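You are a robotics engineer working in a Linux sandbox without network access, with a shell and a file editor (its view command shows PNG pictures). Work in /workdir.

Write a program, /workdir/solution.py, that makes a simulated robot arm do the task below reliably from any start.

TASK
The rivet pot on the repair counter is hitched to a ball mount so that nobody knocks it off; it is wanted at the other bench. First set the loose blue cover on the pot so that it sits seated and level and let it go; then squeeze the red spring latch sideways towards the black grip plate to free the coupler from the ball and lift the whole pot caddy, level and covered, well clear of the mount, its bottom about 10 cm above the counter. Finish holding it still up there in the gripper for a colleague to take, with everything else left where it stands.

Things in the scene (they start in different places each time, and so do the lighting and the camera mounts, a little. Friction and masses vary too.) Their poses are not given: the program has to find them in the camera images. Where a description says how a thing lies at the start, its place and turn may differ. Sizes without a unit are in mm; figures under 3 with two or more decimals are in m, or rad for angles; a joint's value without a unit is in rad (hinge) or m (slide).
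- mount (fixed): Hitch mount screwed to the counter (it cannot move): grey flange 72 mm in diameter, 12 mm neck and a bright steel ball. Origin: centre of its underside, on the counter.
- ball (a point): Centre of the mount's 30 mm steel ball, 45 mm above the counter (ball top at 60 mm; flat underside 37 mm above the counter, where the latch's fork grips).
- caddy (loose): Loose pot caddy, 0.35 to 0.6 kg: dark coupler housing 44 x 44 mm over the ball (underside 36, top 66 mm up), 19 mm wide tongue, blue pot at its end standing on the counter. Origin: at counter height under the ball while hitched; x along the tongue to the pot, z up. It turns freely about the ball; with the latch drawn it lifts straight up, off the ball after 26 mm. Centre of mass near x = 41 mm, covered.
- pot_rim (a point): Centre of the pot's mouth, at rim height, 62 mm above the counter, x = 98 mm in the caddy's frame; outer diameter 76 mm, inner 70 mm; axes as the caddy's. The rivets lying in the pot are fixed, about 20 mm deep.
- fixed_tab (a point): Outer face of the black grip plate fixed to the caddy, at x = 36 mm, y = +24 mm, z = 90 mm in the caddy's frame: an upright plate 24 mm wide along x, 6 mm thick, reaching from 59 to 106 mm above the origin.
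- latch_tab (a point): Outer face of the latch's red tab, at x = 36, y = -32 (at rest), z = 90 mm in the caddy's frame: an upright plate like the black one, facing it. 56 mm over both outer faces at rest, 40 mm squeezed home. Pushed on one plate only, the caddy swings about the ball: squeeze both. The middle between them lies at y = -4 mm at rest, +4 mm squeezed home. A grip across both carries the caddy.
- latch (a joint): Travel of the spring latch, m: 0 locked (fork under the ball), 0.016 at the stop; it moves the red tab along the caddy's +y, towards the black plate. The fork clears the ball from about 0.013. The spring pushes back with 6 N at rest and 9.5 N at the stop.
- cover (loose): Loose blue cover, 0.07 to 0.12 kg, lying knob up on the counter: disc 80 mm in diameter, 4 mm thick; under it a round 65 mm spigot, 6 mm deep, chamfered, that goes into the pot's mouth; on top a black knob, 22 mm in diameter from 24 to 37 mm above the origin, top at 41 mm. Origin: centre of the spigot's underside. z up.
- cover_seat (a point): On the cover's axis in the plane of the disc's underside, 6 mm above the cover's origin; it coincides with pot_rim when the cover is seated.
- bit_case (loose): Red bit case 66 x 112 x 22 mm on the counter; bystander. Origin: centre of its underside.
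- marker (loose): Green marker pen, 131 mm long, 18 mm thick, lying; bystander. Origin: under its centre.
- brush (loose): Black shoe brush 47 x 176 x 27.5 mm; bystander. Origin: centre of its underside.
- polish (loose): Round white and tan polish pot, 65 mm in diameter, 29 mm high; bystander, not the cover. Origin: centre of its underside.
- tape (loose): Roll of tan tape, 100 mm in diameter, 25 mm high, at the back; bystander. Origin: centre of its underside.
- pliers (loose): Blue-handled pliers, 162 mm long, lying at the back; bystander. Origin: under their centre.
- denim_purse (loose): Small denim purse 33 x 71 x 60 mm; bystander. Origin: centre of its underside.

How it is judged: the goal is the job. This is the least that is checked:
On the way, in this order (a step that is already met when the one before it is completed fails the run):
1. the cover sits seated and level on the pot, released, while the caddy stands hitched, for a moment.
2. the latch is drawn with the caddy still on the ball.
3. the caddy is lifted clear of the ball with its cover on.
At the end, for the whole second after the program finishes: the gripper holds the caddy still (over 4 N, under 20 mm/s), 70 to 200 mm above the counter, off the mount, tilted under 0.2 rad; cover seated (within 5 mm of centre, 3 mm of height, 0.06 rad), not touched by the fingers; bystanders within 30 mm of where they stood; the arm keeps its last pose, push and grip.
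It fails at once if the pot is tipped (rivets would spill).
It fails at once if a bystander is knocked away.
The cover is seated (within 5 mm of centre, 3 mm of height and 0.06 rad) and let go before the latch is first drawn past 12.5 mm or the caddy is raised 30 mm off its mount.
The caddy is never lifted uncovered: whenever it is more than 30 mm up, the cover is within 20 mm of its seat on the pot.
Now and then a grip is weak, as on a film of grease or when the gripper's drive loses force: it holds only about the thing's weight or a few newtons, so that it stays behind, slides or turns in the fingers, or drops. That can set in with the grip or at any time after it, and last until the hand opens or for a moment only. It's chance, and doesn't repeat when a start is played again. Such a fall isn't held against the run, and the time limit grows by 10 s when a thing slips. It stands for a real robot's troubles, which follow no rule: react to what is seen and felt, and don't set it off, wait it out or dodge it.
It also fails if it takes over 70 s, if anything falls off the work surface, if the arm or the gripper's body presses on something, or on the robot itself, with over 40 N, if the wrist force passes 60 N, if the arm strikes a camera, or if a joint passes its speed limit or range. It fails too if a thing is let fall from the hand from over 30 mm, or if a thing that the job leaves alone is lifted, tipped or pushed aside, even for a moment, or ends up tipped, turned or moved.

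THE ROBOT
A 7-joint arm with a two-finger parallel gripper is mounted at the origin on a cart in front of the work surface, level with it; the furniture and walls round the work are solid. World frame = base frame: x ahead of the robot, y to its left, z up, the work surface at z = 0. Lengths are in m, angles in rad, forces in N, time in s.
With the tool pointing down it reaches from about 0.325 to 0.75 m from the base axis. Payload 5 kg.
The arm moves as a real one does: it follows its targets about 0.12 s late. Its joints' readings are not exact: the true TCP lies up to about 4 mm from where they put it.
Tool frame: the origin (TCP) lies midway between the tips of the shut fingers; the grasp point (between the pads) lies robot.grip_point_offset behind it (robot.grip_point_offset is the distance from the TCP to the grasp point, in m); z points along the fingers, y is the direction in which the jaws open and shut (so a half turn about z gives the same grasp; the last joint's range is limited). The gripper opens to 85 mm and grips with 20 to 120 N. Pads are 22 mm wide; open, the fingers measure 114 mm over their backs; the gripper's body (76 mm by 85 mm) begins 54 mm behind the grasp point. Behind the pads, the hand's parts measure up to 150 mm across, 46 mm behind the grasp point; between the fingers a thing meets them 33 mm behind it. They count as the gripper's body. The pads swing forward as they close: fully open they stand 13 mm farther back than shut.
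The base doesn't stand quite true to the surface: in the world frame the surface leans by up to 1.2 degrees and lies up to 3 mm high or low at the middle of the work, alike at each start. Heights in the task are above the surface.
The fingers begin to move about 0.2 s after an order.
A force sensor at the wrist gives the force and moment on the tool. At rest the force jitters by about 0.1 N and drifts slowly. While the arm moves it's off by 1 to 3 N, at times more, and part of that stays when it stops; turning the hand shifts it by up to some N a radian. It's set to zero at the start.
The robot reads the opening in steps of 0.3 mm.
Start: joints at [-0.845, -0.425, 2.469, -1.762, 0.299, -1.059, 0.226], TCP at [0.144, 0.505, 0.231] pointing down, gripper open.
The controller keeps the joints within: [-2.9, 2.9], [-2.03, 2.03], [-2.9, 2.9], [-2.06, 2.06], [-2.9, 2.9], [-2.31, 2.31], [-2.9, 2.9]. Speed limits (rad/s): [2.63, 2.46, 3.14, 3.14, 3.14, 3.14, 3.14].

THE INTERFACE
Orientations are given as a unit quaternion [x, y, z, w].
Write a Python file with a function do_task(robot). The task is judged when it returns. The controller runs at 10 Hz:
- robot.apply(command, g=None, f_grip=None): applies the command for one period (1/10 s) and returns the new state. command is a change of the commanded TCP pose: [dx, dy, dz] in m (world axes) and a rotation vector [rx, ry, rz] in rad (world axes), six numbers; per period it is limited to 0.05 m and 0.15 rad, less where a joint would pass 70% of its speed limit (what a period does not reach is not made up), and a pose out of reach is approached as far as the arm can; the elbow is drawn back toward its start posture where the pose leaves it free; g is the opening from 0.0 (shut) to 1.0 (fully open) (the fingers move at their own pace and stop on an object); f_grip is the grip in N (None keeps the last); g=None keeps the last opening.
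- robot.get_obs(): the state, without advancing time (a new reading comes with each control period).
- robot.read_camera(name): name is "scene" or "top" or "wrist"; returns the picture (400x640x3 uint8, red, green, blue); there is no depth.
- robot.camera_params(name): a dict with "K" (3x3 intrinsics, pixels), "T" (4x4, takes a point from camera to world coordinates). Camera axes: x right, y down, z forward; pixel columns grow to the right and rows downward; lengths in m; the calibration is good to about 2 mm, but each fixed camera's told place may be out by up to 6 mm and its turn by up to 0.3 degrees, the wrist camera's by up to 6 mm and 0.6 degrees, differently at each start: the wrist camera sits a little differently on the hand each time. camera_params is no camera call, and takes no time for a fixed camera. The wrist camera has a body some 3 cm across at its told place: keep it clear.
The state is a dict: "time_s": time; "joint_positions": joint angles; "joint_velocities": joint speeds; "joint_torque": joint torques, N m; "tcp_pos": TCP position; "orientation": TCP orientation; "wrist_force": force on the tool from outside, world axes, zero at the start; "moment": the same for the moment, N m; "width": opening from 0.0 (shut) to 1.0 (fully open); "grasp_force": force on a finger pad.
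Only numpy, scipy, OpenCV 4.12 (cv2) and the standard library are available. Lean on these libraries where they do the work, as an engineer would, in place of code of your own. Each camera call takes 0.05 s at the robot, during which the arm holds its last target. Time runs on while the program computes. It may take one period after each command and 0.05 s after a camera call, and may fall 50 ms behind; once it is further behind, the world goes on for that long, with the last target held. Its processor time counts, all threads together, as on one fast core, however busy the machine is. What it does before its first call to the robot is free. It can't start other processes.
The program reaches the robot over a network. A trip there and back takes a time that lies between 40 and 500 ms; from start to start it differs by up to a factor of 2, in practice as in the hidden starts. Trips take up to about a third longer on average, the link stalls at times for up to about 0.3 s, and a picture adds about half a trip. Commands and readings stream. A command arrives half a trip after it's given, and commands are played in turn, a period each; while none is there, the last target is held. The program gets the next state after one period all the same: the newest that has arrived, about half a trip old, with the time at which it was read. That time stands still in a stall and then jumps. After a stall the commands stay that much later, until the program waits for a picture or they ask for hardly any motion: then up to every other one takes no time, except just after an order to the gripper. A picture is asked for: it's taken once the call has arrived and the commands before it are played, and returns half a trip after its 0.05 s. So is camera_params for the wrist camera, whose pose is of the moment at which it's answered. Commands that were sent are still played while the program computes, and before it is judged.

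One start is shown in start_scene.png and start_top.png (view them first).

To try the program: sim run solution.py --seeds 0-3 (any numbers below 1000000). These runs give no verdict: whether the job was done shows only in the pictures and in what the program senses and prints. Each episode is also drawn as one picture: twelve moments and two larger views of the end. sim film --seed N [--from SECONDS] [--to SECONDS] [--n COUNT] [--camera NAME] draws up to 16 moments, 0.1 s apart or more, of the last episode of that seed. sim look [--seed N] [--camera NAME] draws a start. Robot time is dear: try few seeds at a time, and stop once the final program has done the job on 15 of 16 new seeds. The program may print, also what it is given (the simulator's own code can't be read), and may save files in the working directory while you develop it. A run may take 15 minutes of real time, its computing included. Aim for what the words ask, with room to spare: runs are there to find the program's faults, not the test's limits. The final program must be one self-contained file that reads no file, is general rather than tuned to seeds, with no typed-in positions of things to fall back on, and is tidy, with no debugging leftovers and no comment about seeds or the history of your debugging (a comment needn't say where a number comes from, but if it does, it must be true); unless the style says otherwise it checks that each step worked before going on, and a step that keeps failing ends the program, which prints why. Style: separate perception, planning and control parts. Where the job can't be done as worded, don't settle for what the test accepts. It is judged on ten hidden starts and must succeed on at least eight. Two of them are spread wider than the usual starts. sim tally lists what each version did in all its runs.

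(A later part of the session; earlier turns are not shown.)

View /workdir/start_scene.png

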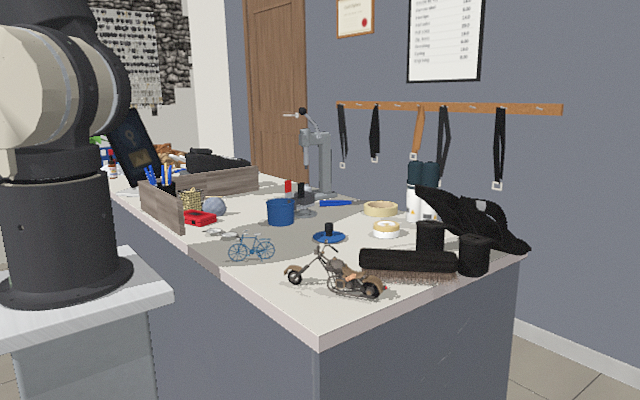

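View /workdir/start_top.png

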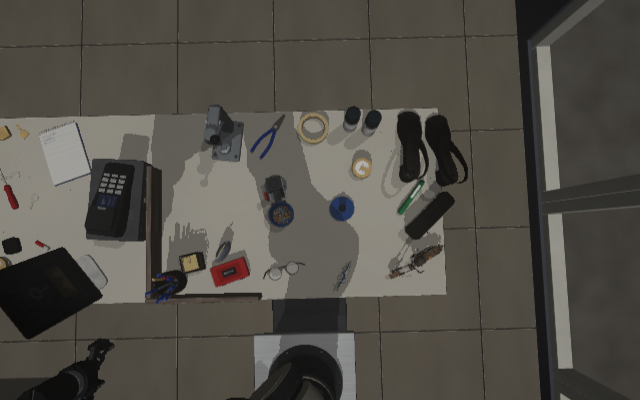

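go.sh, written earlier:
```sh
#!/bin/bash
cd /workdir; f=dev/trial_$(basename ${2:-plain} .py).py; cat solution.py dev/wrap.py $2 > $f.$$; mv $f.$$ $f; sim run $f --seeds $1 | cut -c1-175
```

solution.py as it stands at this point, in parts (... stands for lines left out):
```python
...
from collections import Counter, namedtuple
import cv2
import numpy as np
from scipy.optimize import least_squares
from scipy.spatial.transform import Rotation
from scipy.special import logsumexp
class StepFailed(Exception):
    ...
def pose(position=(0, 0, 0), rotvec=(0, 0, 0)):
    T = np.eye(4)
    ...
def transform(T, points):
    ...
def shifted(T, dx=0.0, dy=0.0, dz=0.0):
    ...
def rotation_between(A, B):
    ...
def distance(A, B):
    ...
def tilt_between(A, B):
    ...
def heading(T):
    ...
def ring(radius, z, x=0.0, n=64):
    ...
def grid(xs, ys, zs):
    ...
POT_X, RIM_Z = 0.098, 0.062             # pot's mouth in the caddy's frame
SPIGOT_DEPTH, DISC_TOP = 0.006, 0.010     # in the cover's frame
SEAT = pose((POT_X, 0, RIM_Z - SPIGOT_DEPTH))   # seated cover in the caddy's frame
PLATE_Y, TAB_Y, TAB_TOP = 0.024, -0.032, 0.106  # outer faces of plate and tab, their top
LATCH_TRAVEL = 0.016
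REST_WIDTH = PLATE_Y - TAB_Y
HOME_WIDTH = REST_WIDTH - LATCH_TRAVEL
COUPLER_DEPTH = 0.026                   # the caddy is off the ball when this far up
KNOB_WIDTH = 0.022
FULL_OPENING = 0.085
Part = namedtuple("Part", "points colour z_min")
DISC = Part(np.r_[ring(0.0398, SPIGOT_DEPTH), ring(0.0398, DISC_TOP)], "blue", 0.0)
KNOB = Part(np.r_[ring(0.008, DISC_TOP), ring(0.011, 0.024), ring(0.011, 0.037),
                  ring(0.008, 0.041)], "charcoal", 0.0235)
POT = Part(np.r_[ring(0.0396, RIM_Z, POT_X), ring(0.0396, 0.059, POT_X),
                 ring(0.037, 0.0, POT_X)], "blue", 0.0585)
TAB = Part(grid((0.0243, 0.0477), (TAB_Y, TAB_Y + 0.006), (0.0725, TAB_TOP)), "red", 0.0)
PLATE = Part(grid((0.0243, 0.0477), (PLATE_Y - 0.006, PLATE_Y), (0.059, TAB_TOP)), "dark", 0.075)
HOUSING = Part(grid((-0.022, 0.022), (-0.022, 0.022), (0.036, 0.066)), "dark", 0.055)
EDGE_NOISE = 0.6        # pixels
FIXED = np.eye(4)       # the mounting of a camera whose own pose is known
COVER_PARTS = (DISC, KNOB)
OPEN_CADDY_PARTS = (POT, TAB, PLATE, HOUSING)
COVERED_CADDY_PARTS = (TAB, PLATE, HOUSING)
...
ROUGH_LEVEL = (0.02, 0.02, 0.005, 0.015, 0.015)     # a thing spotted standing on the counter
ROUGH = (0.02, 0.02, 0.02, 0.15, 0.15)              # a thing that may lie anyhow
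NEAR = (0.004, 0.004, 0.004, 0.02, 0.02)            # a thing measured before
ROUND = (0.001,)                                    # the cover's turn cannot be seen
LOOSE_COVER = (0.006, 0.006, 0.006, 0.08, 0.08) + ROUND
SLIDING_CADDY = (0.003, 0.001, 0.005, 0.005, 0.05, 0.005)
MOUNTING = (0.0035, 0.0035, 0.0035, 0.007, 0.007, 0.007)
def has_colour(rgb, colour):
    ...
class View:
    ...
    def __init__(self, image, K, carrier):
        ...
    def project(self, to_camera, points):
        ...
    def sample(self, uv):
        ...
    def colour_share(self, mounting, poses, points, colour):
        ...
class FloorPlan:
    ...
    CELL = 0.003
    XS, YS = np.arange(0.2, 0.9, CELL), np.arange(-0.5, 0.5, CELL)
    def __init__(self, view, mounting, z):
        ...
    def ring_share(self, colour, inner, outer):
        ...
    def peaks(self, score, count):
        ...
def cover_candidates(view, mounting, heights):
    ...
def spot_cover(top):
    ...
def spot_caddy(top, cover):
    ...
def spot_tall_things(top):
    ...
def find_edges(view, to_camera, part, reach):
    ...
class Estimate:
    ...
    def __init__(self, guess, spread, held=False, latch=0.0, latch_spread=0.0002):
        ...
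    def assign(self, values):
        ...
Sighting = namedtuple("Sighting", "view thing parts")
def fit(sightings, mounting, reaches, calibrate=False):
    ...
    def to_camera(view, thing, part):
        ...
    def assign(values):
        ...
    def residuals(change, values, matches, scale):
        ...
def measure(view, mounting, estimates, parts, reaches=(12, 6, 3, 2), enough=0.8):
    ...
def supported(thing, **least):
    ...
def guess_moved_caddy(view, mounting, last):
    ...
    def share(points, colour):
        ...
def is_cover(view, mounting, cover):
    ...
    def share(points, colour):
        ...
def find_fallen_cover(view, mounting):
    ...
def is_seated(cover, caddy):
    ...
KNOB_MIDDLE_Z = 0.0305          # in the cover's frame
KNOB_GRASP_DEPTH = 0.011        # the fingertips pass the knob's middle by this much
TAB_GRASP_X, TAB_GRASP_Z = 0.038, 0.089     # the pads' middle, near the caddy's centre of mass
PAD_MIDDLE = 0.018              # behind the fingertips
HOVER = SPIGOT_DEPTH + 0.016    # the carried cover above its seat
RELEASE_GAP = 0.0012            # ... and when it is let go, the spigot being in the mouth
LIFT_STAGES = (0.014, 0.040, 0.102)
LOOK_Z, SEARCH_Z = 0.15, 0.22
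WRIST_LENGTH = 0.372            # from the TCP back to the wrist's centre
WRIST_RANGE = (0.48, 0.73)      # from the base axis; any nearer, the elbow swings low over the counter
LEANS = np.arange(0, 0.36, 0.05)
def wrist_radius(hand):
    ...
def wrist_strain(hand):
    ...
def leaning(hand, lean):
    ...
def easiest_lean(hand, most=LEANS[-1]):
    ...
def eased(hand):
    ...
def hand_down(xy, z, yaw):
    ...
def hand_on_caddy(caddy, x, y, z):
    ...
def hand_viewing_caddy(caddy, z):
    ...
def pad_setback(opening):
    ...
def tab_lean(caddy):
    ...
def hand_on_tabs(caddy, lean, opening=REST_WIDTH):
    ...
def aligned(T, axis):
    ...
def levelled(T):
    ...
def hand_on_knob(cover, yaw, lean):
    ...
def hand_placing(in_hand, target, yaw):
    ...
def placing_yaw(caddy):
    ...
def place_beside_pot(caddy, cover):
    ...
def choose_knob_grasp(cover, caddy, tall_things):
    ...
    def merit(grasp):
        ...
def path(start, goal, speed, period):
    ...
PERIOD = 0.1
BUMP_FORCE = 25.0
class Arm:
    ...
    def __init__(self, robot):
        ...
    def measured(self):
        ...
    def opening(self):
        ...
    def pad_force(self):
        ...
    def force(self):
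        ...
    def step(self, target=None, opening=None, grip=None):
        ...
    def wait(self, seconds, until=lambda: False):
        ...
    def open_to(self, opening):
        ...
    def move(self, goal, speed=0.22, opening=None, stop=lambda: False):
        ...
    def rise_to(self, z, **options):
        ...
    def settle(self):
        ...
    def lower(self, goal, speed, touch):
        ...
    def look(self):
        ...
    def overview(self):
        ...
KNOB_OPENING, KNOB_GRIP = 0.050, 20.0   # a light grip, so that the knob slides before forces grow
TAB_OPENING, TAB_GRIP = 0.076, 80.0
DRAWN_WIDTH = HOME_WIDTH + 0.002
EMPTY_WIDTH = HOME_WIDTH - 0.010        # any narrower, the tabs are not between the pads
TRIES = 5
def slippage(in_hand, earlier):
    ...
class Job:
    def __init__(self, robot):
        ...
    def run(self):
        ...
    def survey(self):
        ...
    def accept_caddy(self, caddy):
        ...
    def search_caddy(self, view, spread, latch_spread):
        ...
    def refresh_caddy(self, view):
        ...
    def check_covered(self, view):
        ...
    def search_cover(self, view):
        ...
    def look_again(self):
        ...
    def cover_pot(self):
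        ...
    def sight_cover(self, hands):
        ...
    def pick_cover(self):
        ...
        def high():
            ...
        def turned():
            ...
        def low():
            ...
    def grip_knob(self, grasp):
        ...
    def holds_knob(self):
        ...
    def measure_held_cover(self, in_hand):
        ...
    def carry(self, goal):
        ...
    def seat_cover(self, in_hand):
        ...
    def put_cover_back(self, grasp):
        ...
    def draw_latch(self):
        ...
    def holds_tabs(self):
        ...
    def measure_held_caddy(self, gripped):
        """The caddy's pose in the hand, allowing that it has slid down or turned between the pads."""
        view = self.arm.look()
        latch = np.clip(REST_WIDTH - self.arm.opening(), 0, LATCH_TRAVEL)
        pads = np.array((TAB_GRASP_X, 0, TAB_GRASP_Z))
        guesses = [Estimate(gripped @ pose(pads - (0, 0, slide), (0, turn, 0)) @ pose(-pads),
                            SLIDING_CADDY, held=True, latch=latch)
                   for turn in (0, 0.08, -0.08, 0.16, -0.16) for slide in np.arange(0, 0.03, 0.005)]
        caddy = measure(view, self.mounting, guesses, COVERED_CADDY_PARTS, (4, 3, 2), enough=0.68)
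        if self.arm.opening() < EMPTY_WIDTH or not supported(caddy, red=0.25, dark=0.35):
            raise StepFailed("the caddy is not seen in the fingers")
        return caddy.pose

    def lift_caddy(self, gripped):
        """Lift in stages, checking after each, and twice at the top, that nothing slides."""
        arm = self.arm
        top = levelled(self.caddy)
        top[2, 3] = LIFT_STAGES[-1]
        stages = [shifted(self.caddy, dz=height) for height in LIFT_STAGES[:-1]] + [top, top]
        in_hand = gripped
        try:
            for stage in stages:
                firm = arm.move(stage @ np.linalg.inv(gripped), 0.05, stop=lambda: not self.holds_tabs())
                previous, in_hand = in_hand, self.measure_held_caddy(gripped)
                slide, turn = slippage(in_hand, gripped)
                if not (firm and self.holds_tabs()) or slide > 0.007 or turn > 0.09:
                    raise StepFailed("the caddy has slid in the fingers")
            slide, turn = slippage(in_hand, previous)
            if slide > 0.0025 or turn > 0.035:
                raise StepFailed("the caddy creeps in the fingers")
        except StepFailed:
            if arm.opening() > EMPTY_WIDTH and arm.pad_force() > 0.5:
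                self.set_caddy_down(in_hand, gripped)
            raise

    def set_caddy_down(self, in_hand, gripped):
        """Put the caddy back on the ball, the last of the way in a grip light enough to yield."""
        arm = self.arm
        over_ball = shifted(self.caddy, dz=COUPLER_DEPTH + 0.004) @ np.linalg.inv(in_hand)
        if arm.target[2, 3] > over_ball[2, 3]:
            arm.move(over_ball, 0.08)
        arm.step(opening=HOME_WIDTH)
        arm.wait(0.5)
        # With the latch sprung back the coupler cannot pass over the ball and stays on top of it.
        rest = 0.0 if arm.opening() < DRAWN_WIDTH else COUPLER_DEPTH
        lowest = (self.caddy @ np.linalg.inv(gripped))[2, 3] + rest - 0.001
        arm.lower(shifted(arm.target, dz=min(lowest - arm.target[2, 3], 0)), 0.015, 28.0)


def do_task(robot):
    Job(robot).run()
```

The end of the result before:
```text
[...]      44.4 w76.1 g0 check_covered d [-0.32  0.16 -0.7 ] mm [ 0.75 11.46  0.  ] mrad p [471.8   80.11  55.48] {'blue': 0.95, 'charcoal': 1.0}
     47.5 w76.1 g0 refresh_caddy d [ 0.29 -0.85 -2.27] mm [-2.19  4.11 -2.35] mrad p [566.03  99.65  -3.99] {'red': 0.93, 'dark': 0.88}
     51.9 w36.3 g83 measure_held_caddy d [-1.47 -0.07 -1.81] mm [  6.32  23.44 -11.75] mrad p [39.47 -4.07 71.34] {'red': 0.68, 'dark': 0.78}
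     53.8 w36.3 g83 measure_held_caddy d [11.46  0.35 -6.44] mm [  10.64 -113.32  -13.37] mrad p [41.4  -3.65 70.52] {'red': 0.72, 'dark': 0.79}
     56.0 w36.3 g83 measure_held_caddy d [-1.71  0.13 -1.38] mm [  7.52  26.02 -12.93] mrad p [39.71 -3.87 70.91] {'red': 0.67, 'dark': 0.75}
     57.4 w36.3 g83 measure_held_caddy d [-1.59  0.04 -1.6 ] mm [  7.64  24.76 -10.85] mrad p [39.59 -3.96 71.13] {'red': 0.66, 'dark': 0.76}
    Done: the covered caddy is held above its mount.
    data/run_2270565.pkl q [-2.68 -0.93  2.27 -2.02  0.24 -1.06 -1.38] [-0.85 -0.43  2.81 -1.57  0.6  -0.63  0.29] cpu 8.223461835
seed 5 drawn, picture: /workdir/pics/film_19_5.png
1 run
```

```bash
cd /workdir; python3 - <<'E'
import pickle,numpy as np
d=pickle.load(open('data/run_2270395.pkl','rb'));L=[l[3] for l in d['log']]
F=np.array([o['wrist_force'] for o in L]);k=np.linalg.norm(F[3:]-F[:-3],axis=1).argmax()
for o in L[k-3:k+10]:print('%.1f'%o['time_s'],(o['tcp_pos']*1e3).round(1),o['wrist_force'].round(1),round(o['width']*85,1),round(o['grasp_force']))
E
python3 - <<'E'
exec(open('dev/ed.py').read())
between('    def lift_caddy','def do_task','''    def lift_caddy(self, gripped):
        """Lift in stages, checking after each, and twice at the top, that nothing slides."""
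        arm = self.arm
        top = levelled(self.caddy)
        top[2, 3] = LIFT_STAGES[-1]
        stages = [shifted(self.caddy, dz=height) for height in LIFT_STAGES[:-1]] + [top, top]
        in_hand, slide = gripped, 0.0
        try:
            for stage in stages:
                goal = shifted(stage @ np.linalg.inv(gripped), dz=slide)
                while not arm.move(goal, 0.05, stop=lambda: not self.holds_tabs()):
                    if not arm.wait(0.2, self.holds_tabs):
                        raise StepFailed("the grip on the tabs has gone weak")
                previous, in_hand = in_hand, self.measure_held_caddy(gripped)
                slide, turn = slippage(in_hand, gripped)
                if slide > 0.012 or turn > 0.09 or not self.holds_tabs():
                    raise StepFailed("the caddy has slid in the fingers")
            slide, turn = slippage(in_hand, previous)
            if slide > 0.0025 or turn > 0.035:
                raise StepFailed("the caddy creeps in the fingers")
        except StepFailed:
            self.set_caddy_down(gripped)
            raise

    def set_caddy_down(self, gripped):
        """Take the caddy back the way it came, in a grip light enough to yield when it lands."""
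        arm = self.arm
        down = self.caddy @ np.linalg.inv(gripped)

        def lost():
            return arm.opening() < EMPTY_WIDTH or (arm.pad_force() < 0.5 and arm.opening() < DRAWN_WIDTH)

        if lost():
            return
        arm.step(opening=HOME_WIDTH)
        if arm.target[2, 3] > down[2, 3] + COUPLER_DEPTH:
            arm.move(shifted(down, dz=COUPLER_DEPTH))
        if not arm.wait(0.4, lambda: arm.opening() < DRAWN_WIDTH):
            # The latch has sprung back and bars the ball.  A fresh grip draws it again,
            # while the pads stay close enough to keep the caddy from rolling off.
            arm.open_to(REST_WIDTH + 0.006)
            arm.step(opening=HOME_WIDTH)
            if not arm.wait(1.5, lambda: arm.opening() < DRAWN_WIDTH):
                return
        arm.wait(0.3)
        if not lost():
            arm.lower(down, 0.015, 28.0)


''')
rep("(4, 3, 2), enough=0.68)","(4, 3, 2), enough=0.6)")
save()
E
python3 - <<'E'
exec(open('dev/offline.py').read())
for f in ('2270565','2270395','2267002','2266910','2268567'):
    d=load(f'data/run_{f}.pkl');j=job(d)
    j.refresh_caddy(d['views'][-5]);g=np.linalg.inv(hand_on_tabs(j.caddy,tab_lean(j.caddy),HOME_WIDTH))@j.caddy
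    class A: opening=lambda:.0363
    j.arm=A;A.look=lambda:d['views'][-1];h=j.measure_held_caddy(g);pads=np.array((TAB_GRASP_X,0,TAB_GRASP_Z));r=[]
    for sl,tu in ((.004,0),(.008,0),(.013,0),(.022,0),(0,.08),(0,-.12),(.007,.13),(.012,-.05)):
        g2=g@pose(pads+(0,0,sl),(0,tu,0))@pose(-pads);h2=j.measure_held_caddy(g2);r.append('%.1f/%.0f'%tuple(np.array(slippage(h2,h))*1e3))
    print(f,r)
E
cat > dev/inj_spring.py <<'E'
_ap=Rec.apply
def ap(s,c,g=None,f=None):
    o=s.r.get_obs();st=getattr(s,'st',0)
    if st==0 and o['grasp_force']>50 and o['tcp_pos'][2]>0.15: s.st=st=1;print('INJECT',o['time_s'])
    if st==1:
        if g is not None and g>0.7: s.st=2
        else: g=55.2/85
    return _ap(s,c,g,f)
Rec.apply=ap
E
dev/go.sh 7 dev/inj_spring.py | tail -22
```

```text
34.0 [394.5 179.8  83.1] [ 1.9 -6.2 -2.1] 20.7 20
34.2 [394.5 179.8  82.4] [ 2.1 -6.4 -2.4] 20.7 20
34.3 [394.5 179.8  81.7] [ 2.3 -6.5 -2.7] 20.7 20
34.4 [394.5 179.8  81. ] [ 2.1 -6.4 -2.4] 20.7 20
34.5 [394.5 179.8  80.4] [ 2.2 -5.6 -0.8] 20.7 20
34.6 [394.4 179.8  80.1] [ 5.4 -2.6 17.2] 20.7 21
34.6 [394.4 179.8  80.1] [ 5.6 -1.4 21. ] 20.7 22
34.8 [394.5 179.7  79.9] [ 2.1 -6.2 -1.3] 26.8 0
34.9 [394.3 179.7  79.8] [ 1.7 -6.1 -1.6] 42.7 0
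35.0 [394.3 179.6  79.7] [ 1.7 -6.3 -1.8] 50.0 0
35.1 [394.4 179.6  79.7] [ 1.6 -6.4 -1.6] 50.0 0
35.2 [394.6 179.5  79.9] [ 2.  -6.1 -1.6] 50.0 0
35.3 [394.9 178.7  80.5] [ 1.6 -6.2 -1.9] 57.0 0
2270565 ['0.1/4', '0.1/3', '0.1/3', '0.6/16', '0.6/14', '0.7/19', '0.4/16', '0.6/26']
2270395 ['0.1/1', '0.2/3', '0.2/3', '0.0/0', '0.2/9', '0.5/17', '0.3/18', '0.2/8']
2267002 ['0.2/1', '0.2/1', '0.2/1', '0.1/1', '0.1/11', '0.4/13', '0.1/14', '0.9/16']
2266910 ['0.4/1', '0.4/2', '0.4/2', '0.0/1', '0.4/10', '1.0/15', '0.3/17', '0.5/5']
2268567 ['0.1/4', '0.1/1', '0.1/1', '0.2/4', '0.3/9', '0.2/17', '0.5/17', '0.1/9']
     52.3 w76.1 g0 refresh_caddy d [-1.1  -0.82 -1.81] mm [-6.34 16.28 -1.32] mrad p [522.37 178.8    0.45] {'red': 1.0, 'dark': 0.91}
     52.3 w76.1 g0 check_covered d [-0.59  0.75  0.69] mm [ 2.54 12.3  -0.01] mrad p [432.18 143.89  58.34] {'blue': 0.94, 'charcoal': 1.0}
     55.5 w76.1 g0 refresh_caddy d [-0.36 -0.49 -0.97] mm [-6.13 10.05 -8.6 ] mrad p [522.51 179.38  -0.52] {'red': 0.98, 'dark': 0.91}
    Trouble while lifting the caddy: the hand met something on its way; trying again.
     61.9 w76.1 g0 search_caddy d [0.29 0.61 3.33] mm [  2.29 -26.91  33.1 ] mrad p [522.51 178.69   2.8 ] {'blue': 1.0, 'red': 0.97, 'dark': 0.88}
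     61.9 w76.1 g0 refresh_caddy d [-0.53 -0.28 -1.57] mm [-0.27  8.8   4.71] mrad p [522.82 179.15   1.22] {'red': 1.0, 'dark': 0.87}
     61.9 w76.1 g0 check_covered d [-0.2  -0.16 -1.26] mm [ 1.15 11.75  0.  ] mrad p [435.83 136.93  57.9 ] {'blue': 0.93, 'charcoal': 1.0}
     65.1 w76.1 g0 refresh_caddy d [ 0.15 -0.77 -2.15] mm [-5.01  7.84 -5.62] mrad p [522.31 179.77  -0.92] {'red': 0.98, 'dark': 0.89}
     69.4 w36.3 g83 measure_held_caddy d [-1.29 -0.37 -1.96] mm [ 6.89 20.83 -5.71] mrad p [39.29 -4.37 71.48] {'red': 0.8, 'dark': 0.78}
    ~~~^^^^^^^^^^^^^^^^^
      File "/workdir/dev/trial_inj_spring.py", line 561, in step
        self.state = self.robot.apply(command, None if opening is None else opening / FULL_OPENING, grip)
                     ~~~~~~~~~~~~~~~~^^^^^^^^^^^^^^^^^^^^^^^^^^^^^^^^^^^^^^^^^^^^^^^^^^^^^^^^^^^^^^^^^^^^
      File "/workdir/dev/trial_inj_spring.py", line 1007, in ap
        return _ap(s,c,g,f)
      File "/workdir/dev/trial_inj_spring.py", line 986, in apply
        o=s.r.apply(c,g,f);s.log.append((c,g,f,o));return o
    Over: ended
    
    data/run_2272590.pkl q [-2.68 -0.93  2.27 -2.01  0.23 -1.08 -1.49] [-0.85 -0.43  2.8  -1.6   0.61 -0.64  0.34] cpu 2.905177613
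seed 7 drawn, picture: /workdir/pics/film_20_7.png
1 run
```

```bash
cd /workdir; python3 - <<'E'
import pickle,numpy as np
d=pickle.load(open('data/run_2272590.pkl','rb'))
last=None
for c,g,f,o in d['log']:
    t=o['time_s'];key=(round(o['width']*85/1.5),round(o['grasp_force']/4),round(o['tcp_pos'][2]*200),tuple((o['wrist_force']/5).round()))
    if 27<t<59.5 and key!=last: print('%.1f'%t,(o['tcp_pos']*1e3).round(0),o['wrist_force'].round(0),round(o['width']*85,1),round(o['grasp_force']),g and round(g*85,1))
    last=key
E
sim film --seed 7 --from 33 --to 58 --n 16 --camera wrist
```

View /workdir/pics/part_4_7.png

```text
28.0 [483. 178.  67.] [-0. -4. -0.] 61.8 0 56.0
28.2 [483. 178.  67.] [-0. -3.  0.] 58.0 0 52.8
28.3 [483. 178.  67.] [ 0. -2.  0.] 56.1 0 51.2
28.4 [484. 177.  67.] [-0. -3. -3.] 54.5 6 49.6
28.5 [484. 176.  67.] [-1. -4. -5.] 52.9 7 48.0
28.6 [484. 175.  68.] [-1. -3. -5.] 51.3 7 46.4
28.7 [484. 174.  68.] [-0. -3. -4.] 49.7 7 44.8
28.8 [484. 174.  68.] [-0. -3. -3.] 48.1 8 43.2
28.9 [484. 173.  69.] [-0. -3. -4.] 46.5 8 41.6
29.0 [484. 172.  69.] [-0. -3. -4.] 44.9 8 40.0
29.1 [485. 171.  69.] [-0. -2. -1.] 43.3 8 None
29.2 [485. 171.  69.] [-1. -2.  0.] 41.7 9 None
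29.3 [485. 170.  69.] [-1. -4.  5.] 40.1 10 None
29.4 [485. 170.  69.] [ 1. -5.  5.] 40.1 10 None
29.5 [485. 170.  69.] [ 0. -4.  4.] 40.1 10 None
29.6 [485. 170.  70.] [-1. -3. -5.] 40.1 9 None
30.2 [485. 170.  72.] [-0. -3. -5.] 36.3 83 None
30.5 [485. 170.  73.] [-0. -3. -5.] 36.3 83 None
30.9 [484. 170.  79.] [ 0. -4. -5.] 36.3 83 None
31.1 [485. 171.  83.] [-0. -3. -4.] 36.3 83 None
32.0 [484. 169.  89.] [-1. -3. -5.] 36.3 83 None
32.2 [485. 170.  94.] [-1. -3. -6.] 36.3 83 None
32.3 [485. 170. 100.] [-1. -4. -5.] 36.3 83 None
32.4 [485. 171. 105.] [-1. -4. -4.] 36.3 83 None
32.5 [485. 171. 109.] [-0. -3. -4.] 36.3 83 None
33.3 [484. 170. 113.] [-0. -3. -5.] 36.3 83 None
33.5 [484. 169. 119.] [ 0. -4. -5.] 36.3 83 None
33.6 [485. 169. 126.] [-1. -4. -5.] 36.3 83 None
33.7 [484. 170. 134.] [-1. -3. -5.] 36.3 83 None
33.8 [484. 171. 143.] [-1. -4. -3.] 36.3 83 None
33.9 [484. 171. 151.] [-2. -3. -5.] 36.3 83 None
34.0 [484. 171. 160.] [-1. -3. -5.] 36.3 83 55.2
34.1 [484. 171. 166.] [-1. -3. -4.] 36.3 83 55.2
34.2 [484. 171. 171.] [-1. -3. -4.] 41.1 9 55.2
34.3 [484. 171. 174.] [-1. -4. -5.] 54.5 6 55.2
34.4 [484. 171. 174.] [-0. -3. -5.] 55.1 6 55.2
34.9 [485. 171. 172.] [ 0. -3. -5.] 55.1 6 55.2
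35.0 [485. 171. 166.] [-0. -3. -4.] 55.1 6 55.2
35.1 [484. 171. 159.] [-1. -3. -3.] 55.1 6 55.2
35.2 [484. 170. 148.] [-1. -5. -6.] 55.1 6 55.2
35.3 [484. 170. 136.] [-1. -3. -4.] 55.1 6 55.2
35.4 [484. 169. 125.] [ 1. -4. -5.] 55.1 6 55.2
35.5 [484. 169. 114.] [-1. -4. -5.] 55.1 6 55.2
35.6 [484. 169. 106.] [-0. -3. -5.] 55.1 6 55.2
35.7 [484. 169. 100.] [-1. -4. -5.] 55.1 6 55.2
35.8 [485. 170.  97.] [-1. -3. -6.] 55.1 6 55.2
36.5 [485. 171.  96.] [-0. -4.  0.] 58.6 0 None
36.6 [485. 170.  96.] [-0. -4.  0.] 62.1 0 40.0
36.8 [485. 170.  95.] [-0. -5.  1.] 58.6 0 None
36.9 [485. 170.  95.] [-0. -4. -4.] 44.0 9 None
37.0 [485. 170.  95.] [ 0. -4. -3.] 40.1 10 None
37.6 [485. 170.  94.] [ 2. -4.  3.] 40.1 10 None
37.7 [486. 170.  93.] [ 9. -3. 11.] 40.1 10 None
37.8 [486. 170.  91.] [12. -2. 15.] 40.1 10 None
37.9 [487. 170.  90.] [13. -4. 18.] 40.1 10 None
38.0 [487. 170.  88.] [18. -3.  9.] 40.1 10 None
38.1 [487. 170.  87.] [16. -3. 13.] 40.1 11 None
38.2 [487. 171.  86.] [16. -2. 13.] 40.1 11 None
38.3 [487. 171.  84.] [15. -2. 12.] 40.1 10 None
38.4 [487. 171.  83.] [16. -2. 11.] 40.1 10 None
38.5 [487. 171.  81.] [15. -2. 10.] 40.1 10 None
38.7 [487. 171.  78.] [ 7. -1. 18.] 40.1 9 None
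38.8 [486. 170.  77.] [ 3. -1. 18.] 40.1 9 None
38.9 [486. 170.  75.] [ 1. -2. 18.] 40.1 9 None
39.1 [485. 170.  72.] [ 0. -1. 18.] 40.1 9 None
39.3 [485. 170.  70.] [ 0.  0. 16.] 40.1 8 None
39.6 [485. 170.  69.] [ 1. -3. -4.] 43.6 7 None
39.7 [485. 170.  69.] [-3.  0.  2.] 58.3 2 None
39.8 [484. 170.  69.] [-0. -4.  0.] 72.3 0 None
39.9 [484. 170.  69.] [-0. -3.  0.] 76.1 0 None
40.3 [484. 168.  77.] [-1. -4. -1.] 76.1 0 None
40.4 [484. 169.  86.] [-1. -6. -1.] 76.1 0 None
40.5 [484. 170.  96.] [ 0. -5. -1.] 76.1 0 None
40.6 [485. 171. 108.] [-1. -4. -1.] 76.1 0 None
40.7 [485. 171. 118.] [-1. -4. -0.] 76.1 0 None
40.8 [485. 171. 130.] [ 0. -2. -0.] 76.1 0 None
40.9 [485. 171. 139.] [ 0. -3. -1.] 76.1 0 None
41.0 [485. 171. 145.] [ 1. -4. -0.] 76.1 0 None
41.1 [485. 171. 148.] [ 0. -4.  0.] 76.1 0 None
41.6 [478. 169. 153.] [-0. -4. -1.] 76.1 0 None
41.8 [467. 170. 159.] [ 1. -4. -1.] 76.1 0 None
41.9 [461. 170. 163.] [ 0. -4. -1.] 76.1 0 None
42.1 [451. 170. 168.] [-0. -2.  1.] 76.1 0 None
42.2 [448. 170. 169.] [-0. -4.  0.] 76.1 0 None
43.2 [449. 169. 167.] [ 1. -4. -0.] 76.1 0 None
43.4 [455. 170. 159.] [-0. -3. -0.] 76.1 0 None
43.7 [465. 167. 144.] [-1. -3. -1.] 76.1 0 None
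43.8 [468. 172. 144.] [ 1. -2.  2.] 76.1 0 None
43.9 [473. 176. 140.] [-0. -3.  0.] 76.1 0 None
44.0 [477. 174. 132.] [-0. -2. -0.] 76.1 0 None
44.1 [480. 170. 125.] [ 0. -4. -1.] 76.1 0 None
44.2 [482. 170. 122.] [ 0. -3. -1.] 76.1 0 None
44.3 [483. 172. 123.] [ 0. -4. -0.] 76.1 0 None
44.5 [484. 175. 122.] [-0. -4.  1.] 76.1 0 None
44.7 [484. 174. 114.] [-0. -3.  0.] 76.1 0 None
44.8 [483. 174. 107.] [-0. -3. -1.] 76.1 0 None
44.9 [483. 173.  99.] [-1. -3.  0.] 76.1 0 None
45.0 [483. 173.  93.] [-1. -3. -1.] 76.1 0 None
45.1 [483. 173.  85.] [-1. -3. -1.] 76.1 0 None
45.2 [483. 173.  80.] [ 1. -3. -1.] 76.1 0 None
45.3 [483. 173.  74.] [ 0. -3.  0.] 76.1 0 None
45.4 [483. 173.  71.] [-1. -3.  0.] 76.1 0 None
46.4 [483. 172.  67.] [-0. -3.  0.] 76.1 0 None
46.8 [483. 174.  67.] [-0. -3. -0.] 72.6 0 58.0
46.9 [483. 174.  67.] [-0. -3. -0.] 62.4 0 56.0
47.0 [483. 174.  67.] [-0. -3. -0.] 58.6 0 54.4
47.1 [483. 174.  67.] [-0. -3. -0.] 56.4 0 52.8
47.2 [483. 173.  67.] [ 1. -9. 19.] 54.8 9 51.2
47.3 [483. 173.  67.] [-1. -8. 20.] 53.2 9 49.6
47.4 [483. 172.  67.] [-0. -8. 20.] 51.6 10 48.0
47.5 [484. 171.  67.] [ 1. -7. 18.] 50.0 9 46.4
47.6 [484. 171.  68.] [ 1. -7. 18.] 48.4 9 44.8
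47.7 [484. 170.  68.] [ 1. -7. 18.] 46.8 10 43.2
47.8 [484. 169.  68.] [ 1. -7. 18.] 45.2 10 41.6
47.9 [484. 169.  68.] [-1. -1.  4.] 44.9 7 40.0
48.0 [485. 167.  69.] [ 1. -7. 18.] 42.0 11 None
48.1 [485. 167.  69.] [ 2. -9. 22.] 40.4 12 None
48.2 [485. 167.  69.] [-1. -3. 11.] 40.1 10 None
48.4 [485. 167.  69.] [ 2. -3.  5.] 40.1 9 None
48.5 [484. 166.  69.] [-0. -3. -5.] 40.1 9 None
48.6 [484. 166.  70.] [-1. -1. -5.] 40.1 8 None
48.7 [485. 166.  71.] [ 0. -3. -5.] 40.1 9 None
49.1 [485. 166.  69.] [-2.  0. 15.] 40.1 8 None
49.2 [485. 166.  69.] [-3.  4.  4.] 43.6 5 None
49.3 [484. 166.  69.] [-4.  1.  2.] 58.3 3 None
49.4 [484. 166.  69.] [ 0. -3. -0.] 72.3 0 None
49.5 [485. 166.  69.] [-0. -3. -0.] 76.1 0 None
49.9 [485. 164.  77.] [ 0. -3.  0.] 76.1 0 None
50.0 [485. 165.  85.] [ 1. -3. -0.] 76.1 0 None
50.1 [485. 166.  96.] [-0. -5. -0.] 76.1 0 None
50.2 [485. 166. 107.] [-1. -4.  1.] 76.1 0 None
50.3 [485. 167. 119.] [ 0. -3.  1.] 76.1 0 None
50.4 [485. 167. 130.] [-1. -2.  2.] 76.1 0 None
50.5 [485. 167. 139.] [ 0. -3.  1.] 76.1 0 None
50.6 [485. 167. 145.] [-0. -2.  0.] 76.1 0 None
50.7 [485. 166. 148.] [-0. -3.  1.] 76.1 0 None
51.3 [474. 164. 155.] [ 1. -3. -1.] 76.1 0 None
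51.4 [468. 164. 159.] [ 0. -3. -1.] 76.1 0 None
51.5 [462. 164. 163.] [-1. -3. -0.] 76.1 0 None
51.7 [452. 163. 168.] [ 0. -3. -1.] 76.1 0 None
52.8 [450. 162. 167.] [-0. -3. -1.] 76.1 0 None
53.0 [458. 164. 158.] [-0. -3.  0.] 76.1 0 None
53.1 [463. 164. 150.] [-0. -2. -1.] 76.1 0 None
53.2 [469. 165. 143.] [ 0. -3. -2.] 76.1 0 None
53.3 [474. 166. 136.] [ 0. -2.  0.] 76.1 0 None
53.4 [479. 167. 130.] [ 1. -3. -0.] 76.1 0 None
53.5 [483. 168. 126.] [ 0. -3. -0.] 76.1 0 None
54.0 [487. 171. 122.] [ 0. -2.  1.] 76.1 0 None
54.1 [487. 171. 119.] [ 0. -3.  0.] 76.1 0 None
54.2 [487. 171. 113.] [-0. -3.  1.] 76.1 0 None
54.3 [486. 170. 107.] [ 0. -2. -1.] 76.1 0 None
54.4 [486. 169. 100.] [ 0. -3. -0.] 76.1 0 None
54.5 [486. 169.  92.] [-1. -2. -1.] 76.1 0 None
54.6 [486. 169.  85.] [ 1. -3. -0.] 76.1 0 None
54.7 [486. 169.  79.] [ 0. -3. -0.] 76.1 0 None
54.8 [486. 169.  74.] [ 1. -4. -1.] 76.1 0 None
54.8 [486. 169.  72.] [ 1. -4. -1.] 76.1 0 None
55.9 [486. 169.  67.] [ 0. -3. -0.] 76.1 0 None
56.4 [486. 170.  67.] [ 0. -3. -0.] 71.3 0 58.0
56.5 [486. 170.  67.] [ 0. -3. -0.] 61.8 0 56.0
56.6 [486. 170.  67.] [-0. -3. -0.] 58.6 0 54.4
56.7 [486. 170.  67.] [-0. -3. -0.] 56.4 0 52.8
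56.8 [486. 170.  67.] [-1. -7. 17.] 54.8 8 51.2
56.9 [486. 169.  67.] [ 0. -5. 17.] 53.2 8 49.6
57.0 [487. 168.  67.] [ 1. -4. 17.] 51.6 8 48.0
57.1 [487. 167.  68.] [ 1. -5. 17.] 50.0 8 46.4
57.2 [487. 166.  68.] [ 1. -4. 17.] 48.4 9 44.8
57.3 [487. 166.  68.] [ 1. -5. 18.] 46.8 9 43.2
57.4 [488. 165.  68.] [ 2. -5. 18.] 45.2 10 41.6
57.5 [488. 164.  69.] [ 2. -5. 19.] 43.6 10 40.0
57.6 [488. 163.  69.] [ 2. -8. 23.] 42.0 12 None
57.7 [489. 163.  69.] [ 3. -8. 26.] 40.4 13 None
57.8 [489. 162.  69.] [-0. -2. 15.] 40.1 9 None
58.0 [489. 162.  69.] [ 2. -1.  5.] 40.1 8 None
58.1 [488. 162.  69.] [-0. -1. -6.] 40.1 8 None
58.4 [488. 162.  71.] [-0. -3. -5.] 40.1 9 None
58.7 [489. 162.  69.] [-3. -3. 11.] 40.1 9 None
58.8 [489. 162.  69.] [-3.  3.  1.] 44.9 5 None
58.9 [488. 162.  69.] [-6. -1.  2.] 59.2 2 None
59.0 [489. 162.  69.] [ 0. -3. -0.] 72.3 0 None
59.1 [489. 162.  69.] [-0. -3. -0.] 76.1 0 None
59.5 [488. 161.  78.] [-1. -4. -1.] 76.1 0 None
picture: /workdir/pics/part_4_7.png
```

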